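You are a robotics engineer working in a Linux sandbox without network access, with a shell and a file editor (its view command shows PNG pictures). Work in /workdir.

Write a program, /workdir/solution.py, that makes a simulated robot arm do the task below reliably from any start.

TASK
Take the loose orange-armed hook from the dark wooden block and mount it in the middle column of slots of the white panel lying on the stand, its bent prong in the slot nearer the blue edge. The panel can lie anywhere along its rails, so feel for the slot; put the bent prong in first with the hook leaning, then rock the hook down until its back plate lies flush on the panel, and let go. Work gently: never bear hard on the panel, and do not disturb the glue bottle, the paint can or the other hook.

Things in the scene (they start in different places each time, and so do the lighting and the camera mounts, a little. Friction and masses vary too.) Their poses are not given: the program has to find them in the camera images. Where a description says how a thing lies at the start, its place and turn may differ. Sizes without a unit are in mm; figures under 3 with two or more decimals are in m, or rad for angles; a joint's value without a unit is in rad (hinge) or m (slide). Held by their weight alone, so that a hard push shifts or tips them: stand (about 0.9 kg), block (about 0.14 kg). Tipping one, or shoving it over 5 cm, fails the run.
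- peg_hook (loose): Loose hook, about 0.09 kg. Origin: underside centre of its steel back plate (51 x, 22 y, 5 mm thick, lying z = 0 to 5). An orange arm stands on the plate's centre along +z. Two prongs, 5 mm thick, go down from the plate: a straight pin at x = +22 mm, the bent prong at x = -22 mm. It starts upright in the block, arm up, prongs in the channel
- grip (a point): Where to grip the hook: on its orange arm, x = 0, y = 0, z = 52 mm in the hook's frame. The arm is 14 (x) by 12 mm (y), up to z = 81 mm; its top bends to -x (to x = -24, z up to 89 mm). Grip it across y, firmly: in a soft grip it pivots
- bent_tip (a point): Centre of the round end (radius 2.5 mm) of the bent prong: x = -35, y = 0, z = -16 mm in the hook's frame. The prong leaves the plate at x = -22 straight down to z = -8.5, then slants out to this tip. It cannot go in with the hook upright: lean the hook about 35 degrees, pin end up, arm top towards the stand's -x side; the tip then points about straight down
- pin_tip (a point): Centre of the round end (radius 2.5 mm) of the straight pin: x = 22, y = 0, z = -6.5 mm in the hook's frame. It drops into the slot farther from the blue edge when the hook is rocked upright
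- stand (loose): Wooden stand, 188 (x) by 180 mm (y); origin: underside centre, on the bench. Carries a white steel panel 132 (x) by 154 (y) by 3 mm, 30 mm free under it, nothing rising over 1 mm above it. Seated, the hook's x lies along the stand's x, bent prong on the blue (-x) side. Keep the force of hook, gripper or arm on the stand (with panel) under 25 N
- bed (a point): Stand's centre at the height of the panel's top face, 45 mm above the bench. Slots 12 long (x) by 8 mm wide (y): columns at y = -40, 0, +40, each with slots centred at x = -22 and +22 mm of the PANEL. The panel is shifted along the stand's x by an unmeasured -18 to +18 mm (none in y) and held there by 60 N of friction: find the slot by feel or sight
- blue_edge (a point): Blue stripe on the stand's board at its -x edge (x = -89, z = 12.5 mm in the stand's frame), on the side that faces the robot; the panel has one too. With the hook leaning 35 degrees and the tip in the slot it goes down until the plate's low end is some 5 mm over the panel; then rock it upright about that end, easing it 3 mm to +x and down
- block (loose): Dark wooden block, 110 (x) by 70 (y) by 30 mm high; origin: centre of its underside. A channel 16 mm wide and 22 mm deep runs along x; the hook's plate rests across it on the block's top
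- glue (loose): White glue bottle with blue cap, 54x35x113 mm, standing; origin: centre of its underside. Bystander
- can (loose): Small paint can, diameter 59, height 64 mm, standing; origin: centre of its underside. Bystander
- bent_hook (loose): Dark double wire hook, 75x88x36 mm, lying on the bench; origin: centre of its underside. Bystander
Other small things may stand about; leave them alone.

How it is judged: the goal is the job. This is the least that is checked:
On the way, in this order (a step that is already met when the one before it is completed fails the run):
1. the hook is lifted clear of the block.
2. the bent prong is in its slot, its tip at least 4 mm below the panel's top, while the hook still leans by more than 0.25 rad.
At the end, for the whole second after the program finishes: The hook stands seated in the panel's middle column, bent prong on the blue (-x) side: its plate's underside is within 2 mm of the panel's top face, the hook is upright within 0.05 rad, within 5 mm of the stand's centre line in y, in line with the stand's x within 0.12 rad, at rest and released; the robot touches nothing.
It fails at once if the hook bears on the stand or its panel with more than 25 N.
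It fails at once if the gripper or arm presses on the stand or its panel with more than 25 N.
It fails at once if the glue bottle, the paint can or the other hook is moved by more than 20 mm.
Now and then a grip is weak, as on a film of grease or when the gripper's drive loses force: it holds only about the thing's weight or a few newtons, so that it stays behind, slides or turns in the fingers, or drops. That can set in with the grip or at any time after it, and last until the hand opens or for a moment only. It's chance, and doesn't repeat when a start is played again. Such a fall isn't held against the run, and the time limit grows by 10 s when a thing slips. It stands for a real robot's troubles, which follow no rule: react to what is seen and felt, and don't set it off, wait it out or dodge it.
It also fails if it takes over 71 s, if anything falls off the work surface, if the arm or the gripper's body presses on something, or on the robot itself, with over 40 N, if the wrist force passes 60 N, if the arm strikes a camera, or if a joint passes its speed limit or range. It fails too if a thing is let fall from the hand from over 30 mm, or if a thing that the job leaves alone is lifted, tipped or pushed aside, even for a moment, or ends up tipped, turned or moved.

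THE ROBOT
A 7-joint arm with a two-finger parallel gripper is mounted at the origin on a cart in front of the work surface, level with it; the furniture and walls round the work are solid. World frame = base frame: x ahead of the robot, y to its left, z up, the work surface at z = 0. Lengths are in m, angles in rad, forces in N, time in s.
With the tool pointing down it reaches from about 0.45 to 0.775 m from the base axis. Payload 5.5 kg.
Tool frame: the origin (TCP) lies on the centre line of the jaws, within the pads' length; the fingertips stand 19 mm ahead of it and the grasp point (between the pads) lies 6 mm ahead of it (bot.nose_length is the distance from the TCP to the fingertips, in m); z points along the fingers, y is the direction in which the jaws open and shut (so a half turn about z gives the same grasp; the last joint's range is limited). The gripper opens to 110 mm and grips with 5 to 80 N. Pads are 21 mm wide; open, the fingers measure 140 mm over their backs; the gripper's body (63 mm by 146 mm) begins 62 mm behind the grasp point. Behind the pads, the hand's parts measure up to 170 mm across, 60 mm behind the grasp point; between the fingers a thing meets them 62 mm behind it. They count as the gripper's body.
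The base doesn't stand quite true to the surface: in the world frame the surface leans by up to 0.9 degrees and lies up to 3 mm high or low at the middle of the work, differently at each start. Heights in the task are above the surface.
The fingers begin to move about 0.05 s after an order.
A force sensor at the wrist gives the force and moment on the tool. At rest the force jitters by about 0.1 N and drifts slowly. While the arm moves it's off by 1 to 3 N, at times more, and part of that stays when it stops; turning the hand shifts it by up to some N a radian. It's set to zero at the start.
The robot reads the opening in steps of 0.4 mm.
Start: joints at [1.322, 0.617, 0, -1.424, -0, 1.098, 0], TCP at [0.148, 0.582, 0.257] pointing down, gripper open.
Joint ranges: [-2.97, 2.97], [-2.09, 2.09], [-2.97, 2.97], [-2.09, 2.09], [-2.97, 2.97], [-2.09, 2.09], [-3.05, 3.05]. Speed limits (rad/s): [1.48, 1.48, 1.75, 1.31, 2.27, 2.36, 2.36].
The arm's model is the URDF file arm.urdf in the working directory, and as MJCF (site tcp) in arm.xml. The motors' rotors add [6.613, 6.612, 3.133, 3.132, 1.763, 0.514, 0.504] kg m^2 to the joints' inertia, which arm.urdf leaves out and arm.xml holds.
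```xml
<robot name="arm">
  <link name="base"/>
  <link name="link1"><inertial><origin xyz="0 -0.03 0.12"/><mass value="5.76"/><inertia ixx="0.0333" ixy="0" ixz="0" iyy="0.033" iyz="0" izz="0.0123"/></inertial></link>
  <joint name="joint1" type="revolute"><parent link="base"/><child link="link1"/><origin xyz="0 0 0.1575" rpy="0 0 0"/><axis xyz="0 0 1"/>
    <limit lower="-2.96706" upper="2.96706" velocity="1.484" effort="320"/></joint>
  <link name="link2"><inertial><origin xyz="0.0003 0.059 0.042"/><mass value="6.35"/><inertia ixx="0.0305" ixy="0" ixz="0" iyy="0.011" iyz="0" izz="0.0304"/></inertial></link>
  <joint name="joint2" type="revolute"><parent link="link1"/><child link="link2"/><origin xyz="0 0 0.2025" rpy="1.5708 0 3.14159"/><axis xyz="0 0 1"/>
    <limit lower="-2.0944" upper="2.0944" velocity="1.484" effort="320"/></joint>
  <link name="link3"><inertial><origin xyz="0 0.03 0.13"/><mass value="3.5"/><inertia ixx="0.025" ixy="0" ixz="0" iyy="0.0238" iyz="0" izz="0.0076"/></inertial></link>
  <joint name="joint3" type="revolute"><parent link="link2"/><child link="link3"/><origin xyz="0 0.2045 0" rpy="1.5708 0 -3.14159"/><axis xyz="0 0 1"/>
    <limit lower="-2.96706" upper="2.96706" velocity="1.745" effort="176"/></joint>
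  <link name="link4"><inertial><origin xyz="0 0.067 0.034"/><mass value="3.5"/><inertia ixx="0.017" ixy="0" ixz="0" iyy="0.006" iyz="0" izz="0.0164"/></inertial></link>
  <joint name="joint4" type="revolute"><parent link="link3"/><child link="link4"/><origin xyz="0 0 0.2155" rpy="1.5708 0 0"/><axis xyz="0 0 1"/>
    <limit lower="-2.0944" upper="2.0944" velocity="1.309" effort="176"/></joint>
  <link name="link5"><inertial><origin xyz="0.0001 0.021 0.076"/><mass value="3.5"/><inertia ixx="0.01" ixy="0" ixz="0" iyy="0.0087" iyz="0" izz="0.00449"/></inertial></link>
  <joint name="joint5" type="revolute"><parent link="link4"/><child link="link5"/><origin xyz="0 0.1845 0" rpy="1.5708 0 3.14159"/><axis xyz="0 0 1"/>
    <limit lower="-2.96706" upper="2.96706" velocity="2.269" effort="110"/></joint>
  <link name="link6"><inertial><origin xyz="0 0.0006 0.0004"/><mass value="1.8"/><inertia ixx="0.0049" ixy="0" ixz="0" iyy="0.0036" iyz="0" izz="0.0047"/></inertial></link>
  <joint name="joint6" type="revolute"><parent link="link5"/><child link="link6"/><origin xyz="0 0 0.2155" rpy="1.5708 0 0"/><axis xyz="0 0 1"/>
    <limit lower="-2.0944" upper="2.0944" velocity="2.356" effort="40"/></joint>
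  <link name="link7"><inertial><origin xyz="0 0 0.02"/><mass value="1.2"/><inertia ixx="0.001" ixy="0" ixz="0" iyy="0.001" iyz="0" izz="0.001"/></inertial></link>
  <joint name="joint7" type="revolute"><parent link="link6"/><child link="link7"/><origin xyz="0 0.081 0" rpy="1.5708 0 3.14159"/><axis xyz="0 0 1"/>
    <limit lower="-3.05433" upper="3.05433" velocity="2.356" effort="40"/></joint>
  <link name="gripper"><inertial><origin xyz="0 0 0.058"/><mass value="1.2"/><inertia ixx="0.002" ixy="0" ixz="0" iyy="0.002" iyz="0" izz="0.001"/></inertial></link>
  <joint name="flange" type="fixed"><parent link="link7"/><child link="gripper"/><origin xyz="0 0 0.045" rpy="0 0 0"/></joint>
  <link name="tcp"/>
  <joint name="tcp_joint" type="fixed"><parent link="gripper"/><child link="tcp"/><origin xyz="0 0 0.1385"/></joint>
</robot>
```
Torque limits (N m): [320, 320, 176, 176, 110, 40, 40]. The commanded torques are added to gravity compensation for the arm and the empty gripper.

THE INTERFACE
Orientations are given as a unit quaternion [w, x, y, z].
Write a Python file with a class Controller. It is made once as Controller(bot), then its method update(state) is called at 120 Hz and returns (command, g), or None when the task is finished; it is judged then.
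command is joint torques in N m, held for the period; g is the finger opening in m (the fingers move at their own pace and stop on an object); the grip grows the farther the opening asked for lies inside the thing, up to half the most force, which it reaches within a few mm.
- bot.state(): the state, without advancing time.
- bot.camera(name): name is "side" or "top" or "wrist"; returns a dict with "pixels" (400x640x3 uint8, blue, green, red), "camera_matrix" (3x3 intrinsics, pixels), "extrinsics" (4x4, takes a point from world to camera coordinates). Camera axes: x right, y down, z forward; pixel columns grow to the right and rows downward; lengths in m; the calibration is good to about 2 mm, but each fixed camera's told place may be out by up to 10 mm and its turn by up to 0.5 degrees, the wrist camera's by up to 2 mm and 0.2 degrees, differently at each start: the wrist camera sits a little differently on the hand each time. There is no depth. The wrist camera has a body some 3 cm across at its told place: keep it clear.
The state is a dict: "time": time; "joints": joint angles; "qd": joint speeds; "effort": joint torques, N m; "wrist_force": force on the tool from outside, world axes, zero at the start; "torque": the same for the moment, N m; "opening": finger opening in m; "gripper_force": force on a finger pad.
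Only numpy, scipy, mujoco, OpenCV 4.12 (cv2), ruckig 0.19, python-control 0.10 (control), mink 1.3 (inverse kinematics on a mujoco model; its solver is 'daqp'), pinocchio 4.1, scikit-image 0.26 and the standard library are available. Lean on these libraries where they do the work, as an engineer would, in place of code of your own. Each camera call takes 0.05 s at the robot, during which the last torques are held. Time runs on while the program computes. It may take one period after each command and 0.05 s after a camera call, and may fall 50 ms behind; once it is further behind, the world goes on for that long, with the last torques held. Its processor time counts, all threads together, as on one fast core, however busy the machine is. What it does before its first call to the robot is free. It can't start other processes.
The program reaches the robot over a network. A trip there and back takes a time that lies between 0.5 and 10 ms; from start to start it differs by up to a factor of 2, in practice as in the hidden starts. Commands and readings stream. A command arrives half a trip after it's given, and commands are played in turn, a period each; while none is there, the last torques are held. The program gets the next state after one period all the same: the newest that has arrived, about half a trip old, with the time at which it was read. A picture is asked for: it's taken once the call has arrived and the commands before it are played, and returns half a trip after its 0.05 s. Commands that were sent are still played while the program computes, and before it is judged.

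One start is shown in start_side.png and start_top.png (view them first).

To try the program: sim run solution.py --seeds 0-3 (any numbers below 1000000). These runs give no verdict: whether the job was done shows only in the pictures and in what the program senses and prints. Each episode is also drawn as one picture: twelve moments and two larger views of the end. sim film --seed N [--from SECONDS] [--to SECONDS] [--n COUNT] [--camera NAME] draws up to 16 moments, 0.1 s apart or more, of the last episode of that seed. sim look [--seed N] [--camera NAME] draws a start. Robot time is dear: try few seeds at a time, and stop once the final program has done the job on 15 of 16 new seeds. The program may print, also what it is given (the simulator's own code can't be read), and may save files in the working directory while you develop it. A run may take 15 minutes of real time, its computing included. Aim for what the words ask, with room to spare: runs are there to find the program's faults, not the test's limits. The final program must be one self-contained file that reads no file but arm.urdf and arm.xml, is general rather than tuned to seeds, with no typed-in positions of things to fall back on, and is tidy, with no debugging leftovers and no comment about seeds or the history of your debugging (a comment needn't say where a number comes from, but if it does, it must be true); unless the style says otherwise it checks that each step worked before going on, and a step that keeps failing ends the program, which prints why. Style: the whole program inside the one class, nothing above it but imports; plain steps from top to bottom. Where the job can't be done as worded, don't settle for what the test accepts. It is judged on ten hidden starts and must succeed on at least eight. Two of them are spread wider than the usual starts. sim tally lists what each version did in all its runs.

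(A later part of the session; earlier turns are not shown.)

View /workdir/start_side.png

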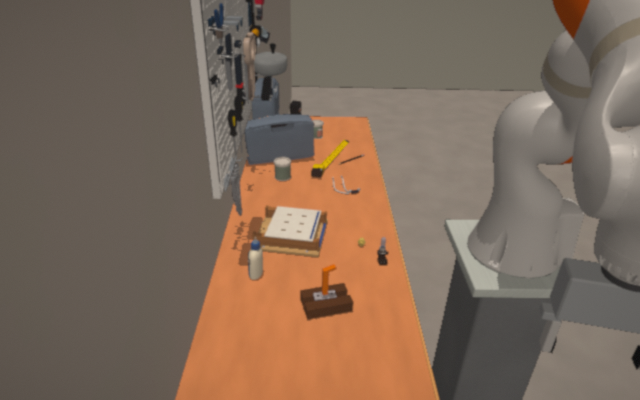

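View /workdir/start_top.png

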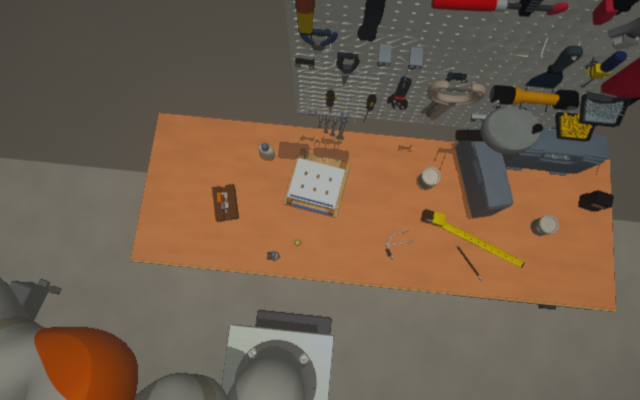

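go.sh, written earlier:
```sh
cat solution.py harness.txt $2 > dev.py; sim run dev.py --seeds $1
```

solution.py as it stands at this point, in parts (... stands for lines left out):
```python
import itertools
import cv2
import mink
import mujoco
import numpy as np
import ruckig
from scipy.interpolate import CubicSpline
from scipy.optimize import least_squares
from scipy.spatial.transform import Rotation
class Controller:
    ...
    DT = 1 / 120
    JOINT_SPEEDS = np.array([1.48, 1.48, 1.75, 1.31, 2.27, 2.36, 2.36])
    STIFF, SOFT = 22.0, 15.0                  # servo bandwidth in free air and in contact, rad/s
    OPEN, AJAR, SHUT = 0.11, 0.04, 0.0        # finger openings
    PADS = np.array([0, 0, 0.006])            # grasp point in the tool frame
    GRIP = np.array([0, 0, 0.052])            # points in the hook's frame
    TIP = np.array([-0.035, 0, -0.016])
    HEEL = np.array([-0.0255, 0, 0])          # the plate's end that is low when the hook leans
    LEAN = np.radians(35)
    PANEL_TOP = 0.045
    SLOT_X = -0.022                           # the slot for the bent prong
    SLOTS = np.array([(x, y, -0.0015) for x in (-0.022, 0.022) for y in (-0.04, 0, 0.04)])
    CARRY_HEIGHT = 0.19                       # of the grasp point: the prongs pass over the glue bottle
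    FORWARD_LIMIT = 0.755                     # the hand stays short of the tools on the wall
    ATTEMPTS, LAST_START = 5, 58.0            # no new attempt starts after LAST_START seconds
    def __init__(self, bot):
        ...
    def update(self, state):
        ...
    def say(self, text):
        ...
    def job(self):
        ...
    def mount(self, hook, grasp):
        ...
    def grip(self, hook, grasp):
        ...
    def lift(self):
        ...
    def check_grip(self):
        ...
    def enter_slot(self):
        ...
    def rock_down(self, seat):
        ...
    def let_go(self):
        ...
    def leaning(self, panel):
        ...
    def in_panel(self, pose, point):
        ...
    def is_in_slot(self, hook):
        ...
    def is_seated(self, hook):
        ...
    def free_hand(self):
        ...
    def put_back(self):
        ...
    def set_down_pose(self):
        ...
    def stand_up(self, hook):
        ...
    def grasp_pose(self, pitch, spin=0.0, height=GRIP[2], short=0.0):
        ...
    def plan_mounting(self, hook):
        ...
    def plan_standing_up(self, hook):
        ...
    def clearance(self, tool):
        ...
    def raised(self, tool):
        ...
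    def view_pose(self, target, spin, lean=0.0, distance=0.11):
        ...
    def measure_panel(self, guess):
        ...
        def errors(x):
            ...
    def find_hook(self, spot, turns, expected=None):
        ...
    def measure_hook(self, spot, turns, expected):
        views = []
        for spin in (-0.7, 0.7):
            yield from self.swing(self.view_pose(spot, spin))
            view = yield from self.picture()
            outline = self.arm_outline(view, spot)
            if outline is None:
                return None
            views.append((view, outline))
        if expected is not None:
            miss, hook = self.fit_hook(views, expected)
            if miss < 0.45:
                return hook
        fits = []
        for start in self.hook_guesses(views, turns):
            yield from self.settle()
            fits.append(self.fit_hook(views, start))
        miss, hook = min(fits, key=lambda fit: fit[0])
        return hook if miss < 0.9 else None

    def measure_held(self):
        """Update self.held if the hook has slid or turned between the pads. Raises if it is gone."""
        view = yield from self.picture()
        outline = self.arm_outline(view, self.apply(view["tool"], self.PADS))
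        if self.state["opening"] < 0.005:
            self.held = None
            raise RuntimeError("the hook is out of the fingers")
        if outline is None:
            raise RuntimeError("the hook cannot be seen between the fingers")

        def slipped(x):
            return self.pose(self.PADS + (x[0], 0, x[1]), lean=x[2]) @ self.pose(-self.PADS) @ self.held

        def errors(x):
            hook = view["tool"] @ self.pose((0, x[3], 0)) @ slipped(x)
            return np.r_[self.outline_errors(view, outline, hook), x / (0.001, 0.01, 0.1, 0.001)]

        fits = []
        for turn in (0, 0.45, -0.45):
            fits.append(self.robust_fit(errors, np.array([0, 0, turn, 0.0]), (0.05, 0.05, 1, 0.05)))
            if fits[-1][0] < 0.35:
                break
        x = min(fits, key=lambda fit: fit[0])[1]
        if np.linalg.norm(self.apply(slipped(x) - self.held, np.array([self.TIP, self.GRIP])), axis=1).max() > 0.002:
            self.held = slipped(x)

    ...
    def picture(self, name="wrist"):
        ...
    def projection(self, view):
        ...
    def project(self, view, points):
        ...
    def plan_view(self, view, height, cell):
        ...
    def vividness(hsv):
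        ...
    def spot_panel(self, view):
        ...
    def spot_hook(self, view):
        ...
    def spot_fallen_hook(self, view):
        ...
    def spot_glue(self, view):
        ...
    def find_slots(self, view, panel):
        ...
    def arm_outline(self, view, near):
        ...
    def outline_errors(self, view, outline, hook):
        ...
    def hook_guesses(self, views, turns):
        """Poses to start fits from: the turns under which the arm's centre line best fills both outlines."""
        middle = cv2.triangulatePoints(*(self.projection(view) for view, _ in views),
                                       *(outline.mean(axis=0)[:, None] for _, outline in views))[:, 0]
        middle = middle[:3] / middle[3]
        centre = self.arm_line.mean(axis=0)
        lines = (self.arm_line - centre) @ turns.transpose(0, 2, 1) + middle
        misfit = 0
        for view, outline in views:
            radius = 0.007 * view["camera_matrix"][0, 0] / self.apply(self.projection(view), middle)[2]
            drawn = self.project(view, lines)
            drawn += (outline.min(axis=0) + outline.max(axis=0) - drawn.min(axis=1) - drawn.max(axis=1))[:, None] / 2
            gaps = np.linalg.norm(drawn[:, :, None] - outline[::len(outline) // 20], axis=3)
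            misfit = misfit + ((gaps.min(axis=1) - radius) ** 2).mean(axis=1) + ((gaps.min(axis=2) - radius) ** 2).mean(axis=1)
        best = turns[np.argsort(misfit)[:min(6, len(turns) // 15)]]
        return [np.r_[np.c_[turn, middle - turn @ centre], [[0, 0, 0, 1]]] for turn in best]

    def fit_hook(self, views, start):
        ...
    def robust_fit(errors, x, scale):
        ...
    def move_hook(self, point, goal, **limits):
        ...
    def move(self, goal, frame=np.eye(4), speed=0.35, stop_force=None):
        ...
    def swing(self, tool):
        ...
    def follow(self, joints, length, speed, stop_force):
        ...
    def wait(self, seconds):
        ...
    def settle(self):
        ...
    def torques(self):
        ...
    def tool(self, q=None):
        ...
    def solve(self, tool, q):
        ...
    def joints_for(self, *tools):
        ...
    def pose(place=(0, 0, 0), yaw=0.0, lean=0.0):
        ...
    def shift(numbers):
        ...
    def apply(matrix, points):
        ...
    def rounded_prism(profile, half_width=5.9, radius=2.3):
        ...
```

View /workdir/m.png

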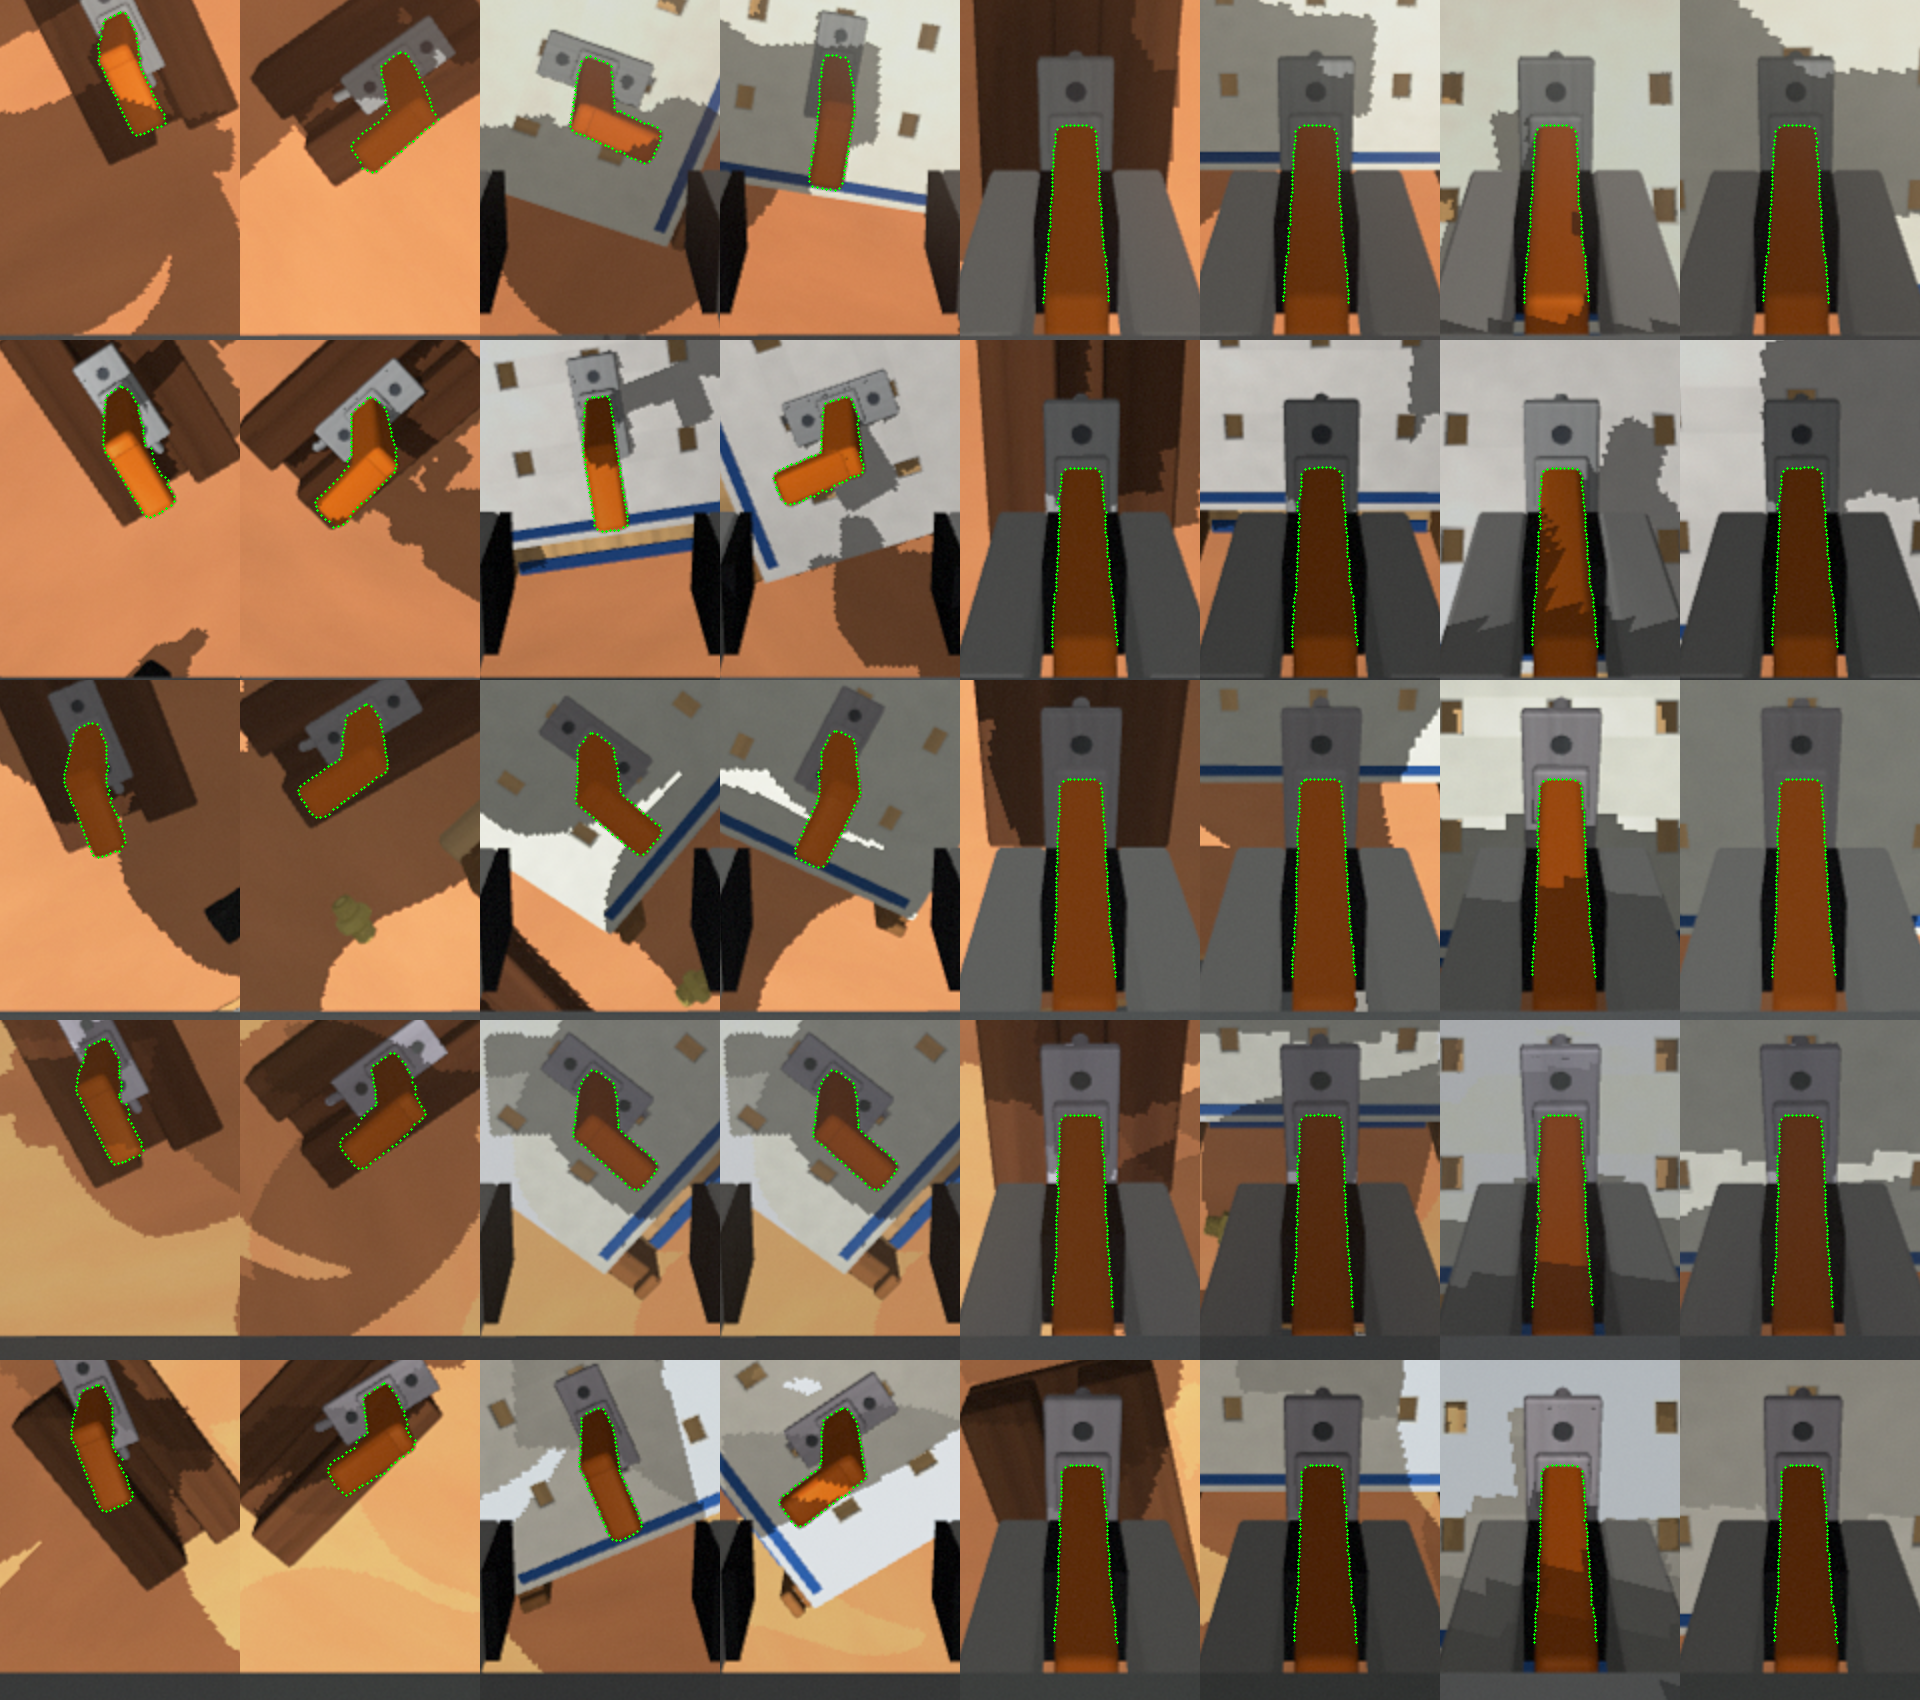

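```bash
cd /workdir; python - <<'E'
s=open('solution.py').read()
s=s.replace('''        if np.linalg.norm(self.apply(slipped(x) - self.held, np.array([self.TIP, self.GRIP])), axis=1).max() > 0.002:
            self.held = slipped(x)
''','''        # One picture tells little about depth, so a small move counts only across the line of sight.
        old, new = (self.apply(view["tool"] @ held, np.array([self.TIP, self.GRIP])) for held in (self.held, slipped(x)))
        if abs(self.project(view, new) - self.project(view, old)).max() > 3 or abs(new - old).max() > 0.005:
            self.held = slipped(x)
''')
a=s.index('        if expected is not None:\n'); b=s.index('    def measure_held')
s=s[:a]+'''        fits = [] if expected is None else [self.fit_hook(views, expected)]
        for start in self.hook_guesses(views, turns):
            if fits and fits[-1][0] < 0.45:
                break
            yield from self.settle()
            fits.append(self.fit_hook(views, start))
        miss, hook = min(fits, key=lambda fit: fit[0])
        return hook if miss < 0.9 else None

'''+s[b:]
s=s.replace("[:min(6, len(turns) // 15)]","[:12]")
open('solution.py','w').write(s)
h=open('harness.txt').read()
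h+='''    def num(s,T): return np.r_[T[:3,3]*1e3,np.degrees(Rotation.from_matrix(T[:3,:3]).as_rotvec())].round(1)
    def measure_held(s):
        b=s.held; yield from Base.measure_held(s)
        if s.held is not b: s.say(f'  held moved {s.num(np.linalg.inv(b)@s.held)} gf {s.state["gripper_force"]:.1f}')
    def find_hook(s,*a,**k):
        h=yield from Base.find_hook(s,*a,**k); s.say(f'  hook {s.num(h)} rel {s.num(np.linalg.inv(s.panel)@h)} miss {s.miss:.2f}'); return h
    def fit_hook(s,*a):
        r=Base.fit_hook(s,*a); s.miss=r[0]; return r
    def grip(s,hook,grasp):
        s.say(f'  grasp {grasp[:3,2]} {grasp[:3,1]} panel {s.num(s.panel)} glue {s.glue}'); yield from Base.grip(s,hook,grasp)
'''
open('harness.txt','w').write(h)
E
sh go.sh 10-17 | grep -v drawn
```

```text
seed 10: ran (28.04 s, 0.57 s of it while the program computed)
  peaks (forces smoothed over 0.04 s; joint_speed as a share of its limit): {'wrist_N': 3.24, 'joint_speed': 0.65}
  printed:
    tag bf57
      9.3 s    hook [ 490.9 -252.    31.2    0.3    0.6   13. ] rel [ -71.  -374.2  -14.6    0.1    0.2   24.9] miss 0.22
      9.4 s    grasp [-0.1  0.  -1. ] [0. 1. 0.] panel [637.6  99.6  45.8   0.1   0.4 -11.9] glue None
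     26.6 s    hook [638.   99.3  46.4   0.3   0.7 -12.2] rel [ 0.5 -0.2  0.6  0.1  0.3 -0.3] miss 0.18
     26.6 s  the hook is seated
seed 11: ran (28.63 s, 0.85 s of it while the program computed)
  peaks (forces smoothed over 0.04 s; joint_speed as a share of its limit): {'wrist_N': 3.77, 'joint_speed': 0.65}
  printed:
    tag 43d3
      9.5 s    hook [527.5  62.4  26.4  -0.5   0.  -13.8] rel [-47.3 198.6 -14.6  -0.1   0.3 -26.6] miss 0.33
      9.7 s    grasp [-0.2   0.   -0.98] [0. 1. 0.] panel [ 617.4 -120.7   42.5   -0.4   -0.1   12.8] glue [0.67 0.04 0.11]
     27.2 s    hook [ 617.9 -120.2   43.    -0.5   -0.    13.1] rel [ 0.7  0.4  0.5 -0.1  0.1  0.4] miss 0.23
     27.2 s  the hook is seated
seed 12: ran (29.67 s, 0.76 s of it while the program computed)
  peaks (forces smoothed over 0.04 s; joint_speed as a share of its limit): {'wrist_N': 3.21, 'joint_speed': 0.65}
  printed:
    tag 277b
      9.8 s    hook [519.8 289.3  28.1  -0.6  -0.4 -14. ] rel [-163.5  358.6  -16.6   -0.4   -0.2   -3. ] miss 0.21
      9.9 s    grasp [-0.2   0.   -0.98] [0. 1. 0.] panel [611.4 -94.   46.4  -0.2  -0.3 -11.1] glue [0.72 0.03 0.11]
     28.2 s    hook [611.8 -94.3  47.   -0.3  -0.4 -11.3] rel [ 0.4 -0.3  0.6 -0.2 -0.1 -0.3] miss 0.20
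     28.2 s  the hook is seated
seed 13: ran (60.74 s, 0.88 s of it while the program computed)
  peaks (forces smoothed over 0.04 s; joint_speed as a share of its limit): {'wrist_N': 11.98, 'joint_speed': 0.65}
  printed:
    tag 7a5d
     10.2 s    hook [597.8 247.5  31.5   0.1   0.6 -17.2] rel [-39.4 510.  -13.4  -0.    0.2  -9.1] miss 0.17
     10.4 s    grasp [-0.3   0.   -0.96] [0. 1. 0.] panel [ 564.5 -263.    43.7    0.1    0.4   -8.2] glue None
     14.3 s    held moved [21.1  0.  31.5  0.  -2.3  0. ] gf 40.0
     14.3 s  the hook slipped in the fingers by 37 mm and 0.04 rad
     14.6 s    held moved [-20.5   0.  -27.    0.    1.3   0. ] gf 40.0
     19.8 s    hook [597.4 247.8  31.4  -0.1   0.6 -16.9] rel [-39.9 510.2 -13.5  -0.2   0.2  -8.8] miss 0.19
     20.1 s    grasp [-0.3   0.   -0.96] [0. 1. 0.] panel [ 564.5 -263.    43.7    0.1    0.4   -8.2] glue None
     24.1 s    held moved [0.6 0.  2.5 0.  0.2 0. ] gf 40.0
     24.1 s  the hook did not come up firmly with the hand
     29.7 s    hook [597.4 247.6  31.6  -0.1   0.6 -16.9] rel [-39.9 510.  -13.3  -0.2   0.2  -8.8] miss 0.21
     30.0 s    grasp [-0.3   0.   -0.96] [0. 1. 0.] panel [ 564.5 -263.    43.7    0.1    0.4   -8.2] glue None
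     33.9 s    held moved [21.   0.  31.4  0.  -2.2  0. ] gf 40.0
     33.9 s  the hook slipped in the fingers by 37 mm and 0.04 rad
     39.5 s    hook [588.3 250.8  31.5   0.1   0.7 -18.3] rel [-49.3 511.9 -13.5   0.    0.3 -10.1] miss 0.31
     39.8 s    grasp [-0.3   0.   -0.96] [0. 1. 0.] panel [ 564.5 -263.    43.7    0.1    0.4   -8.2] glue None
     43.8 s    held moved [21.   0.  31.5  0.  -1.9  0. ] gf 40.0
     43.8 s  the hook slipped in the fingers by 37 mm and 0.03 rad
     49.4 s    hook [582.9 252.5  31.6   0.1   0.8 -17.5] rel [-54.9 512.8 -13.5  -0.    0.4  -9.4] miss 0.22
     49.6 s    grasp [-0.3   0.   -0.96] [0. 1. 0.] panel [ 564.5 -263.    43.7    0.1    0.4   -8.2] glue None
     53.6 s    held moved [ 0.8  0.   2.5  0.  -0.   0. ] gf 40.0
     53.6 s  the hook did not come up firmly with the hand
     59.3 s    hook [595.4 248.3  31.4  -0.    0.5 -16.9] rel [-42.  510.4 -13.5  -0.2   0.1  -8.7] miss 0.20
     59.3 s  giving up: the hook is not seated and there is no time for another attempt
seed 14: ran (4.17 s, 0.56 s of it while the program computed)
  peaks (forces smoothed over 0.04 s; joint_speed as a share of its limit): {'wrist_N': 2.47, 'joint_speed': 0.6}
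  printed:
    tag 2791
      2.9 s  giving up: the arm cannot reach [0.45 0.22 0.15]
seed 15: ran (37.47 s, 0.68 s of it while the program computed)
  peaks (forces smoothed over 0.04 s; joint_speed as a share of its limit): {'wrist_N': 11.76, 'joint_speed': 0.65}
  printed:
    tag 403a
      8.9 s    hook [ 518.3 -152.4   26.     0.5    0.2   -3.5] rel [  66.4 -297.2  -17.4    0.2    0.1   12.1] miss 0.31
      9.1 s    grasp [-0.3   0.   -0.96] [0. 1. 0.] panel [534.2 151.6  44.7   0.2   0.1 -15.6] glue None
     12.7 s    held moved [-0.5  0.   1.2  0.  -0.7  0. ] gf 40.0
     12.7 s  the hook did not come up firmly with the hand
     18.6 s    hook [ 519.  -152.3   26.6    0.6   -0.    -4.3] rel [  67.  -296.8  -16.8    0.3   -0.1   11.3] miss 0.43
     19.0 s    grasp [-0.3   0.   -0.96] [0. 1. 0.] panel [534.2 151.6  44.7   0.2   0.1 -15.6] glue None
     36.0 s    hook [534.8 151.1  45.2   0.5   0.  -15.1] rel [ 0.7 -0.3  0.4  0.3 -0.1  0.5] miss 0.18
     36.0 s  the hook is seated
seed 16: ran (67.07 s, 1.05 s of it while the program computed)
  peaks (forces smoothed over 0.04 s; joint_speed as a share of its limit): {'wrist_N': 11.95, 'joint_speed': 0.65}
  printed:
    tag 9e3d
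      9.2 s    hook [ 500.8 -228.6   34.1   -0.2    0.3   15.4] rel [-140.2 -421.8  -14.6    0.2   -0.     7.4] miss 0.22
      9.4 s    grasp [-0.3   0.   -0.96] [0. 1. 0.] panel [581.2 208.7  44.9  -0.4   0.3   8. ] glue [0.71 0.03 0.11]
     12.9 s    held moved [ 0.2  0.   1.3  0.  -1.6  0. ] gf 40.0
     12.9 s  the hook did not come up firmly with the hand
     19.1 s    hook [ 500.8 -228.7   33.9   -0.3    0.3   15.6] rel [-140.3 -421.9  -14.7    0.1   -0.1    7.6] miss 0.16
     19.6 s    grasp [-0.3   0.   -0.96] [0. 1. 0.] panel [581.2 208.7  44.9  -0.4   0.3   8. ] glue [0.71 0.03 0.11]
     23.1 s    held moved [ 1.2  0.  -0.5  0.  -1.9  0. ] gf 40.0
     23.1 s  the hook did not come up firmly with the hand
     29.1 s    hook [ 500.7 -228.6   34.    -0.3    0.4   15.2] rel [-140.4 -421.7  -14.6    0.1   -0.     7.2] miss 0.24
     29.4 s    grasp [-0.3   0.   -0.96] [0. 1. 0.] panel [581.2 208.7  44.9  -0.4   0.3   8. ] glue [0.71 0.03 0.11]
     32.8 s    held moved [-0.3  0.   0.7  0.  -1.2  0. ] gf 40.0
     32.8 s  the hook did not come up firmly with the hand
     38.9 s    hook [ 501.1 -228.6   34.1   -0.3    0.4   15.4] rel [-139.9 -421.8  -14.5    0.1    0.     7.4] miss 0.25
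     39.3 s    grasp [-0.3   0.   -0.96] [0. 1. 0.] panel [581.2 208.7  44.9  -0.4   0.3   8. ] glue [0.71 0.03 0.11]
     42.7 s    held moved [ -1.4   0.  -27.9   0.   -0.5   0. ] gf 3.9
     42.7 s  the hook slipped in the fingers by 28 mm and 0.01 rad
     48.0 s    hook [ 502.4 -228.2   34.1   -0.3    0.3   15.5] rel [-138.7 -421.6  -14.5    0.1   -0.     7.5] miss 0.23
     48.2 s    grasp [-0.3   0.   -0.96] [0. 1. 0.] panel [581.2 208.7  44.9  -0.4   0.3   8. ] glue [0.71 0.03 0.11]
     54.4 s    held moved [ 0.1  0.   1.   0.  -1.3  0. ] gf 40.0
     65.5 s    hook [582.3 208.6  45.8  -0.5   0.2   7.9] rel [ 1.  -0.2  0.8 -0.1 -0.2 -0.1] miss 0.18
     65.5 s  the hook is seated
seed 17: stopped at 10.03 s: the arm or the gripper's body pressed on something with over 40 N (arm wrist2 on pliers_1_c0) (10.03 s, 0.52 s of it while the program computed)
  peaks (forces smoothed over 0.04 s; joint_speed as a share of its limit): {'wrist_N': 4.59, 'joint_speed': 0.65}
  printed:
    tag 47f8
      8.9 s    hook [ 599.2 -106.8   30.8    0.4   -0.1    6.2] rel [ -77.1 -294.7  -16.3    0.1    0.2  -10.7] miss 0.26
      9.1 s    grasp [-0.3   0.   -0.96] [0. 1. 0.] panel [587.  197.4  48.9   0.3  -0.4  16.9] glue None
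8 run
```

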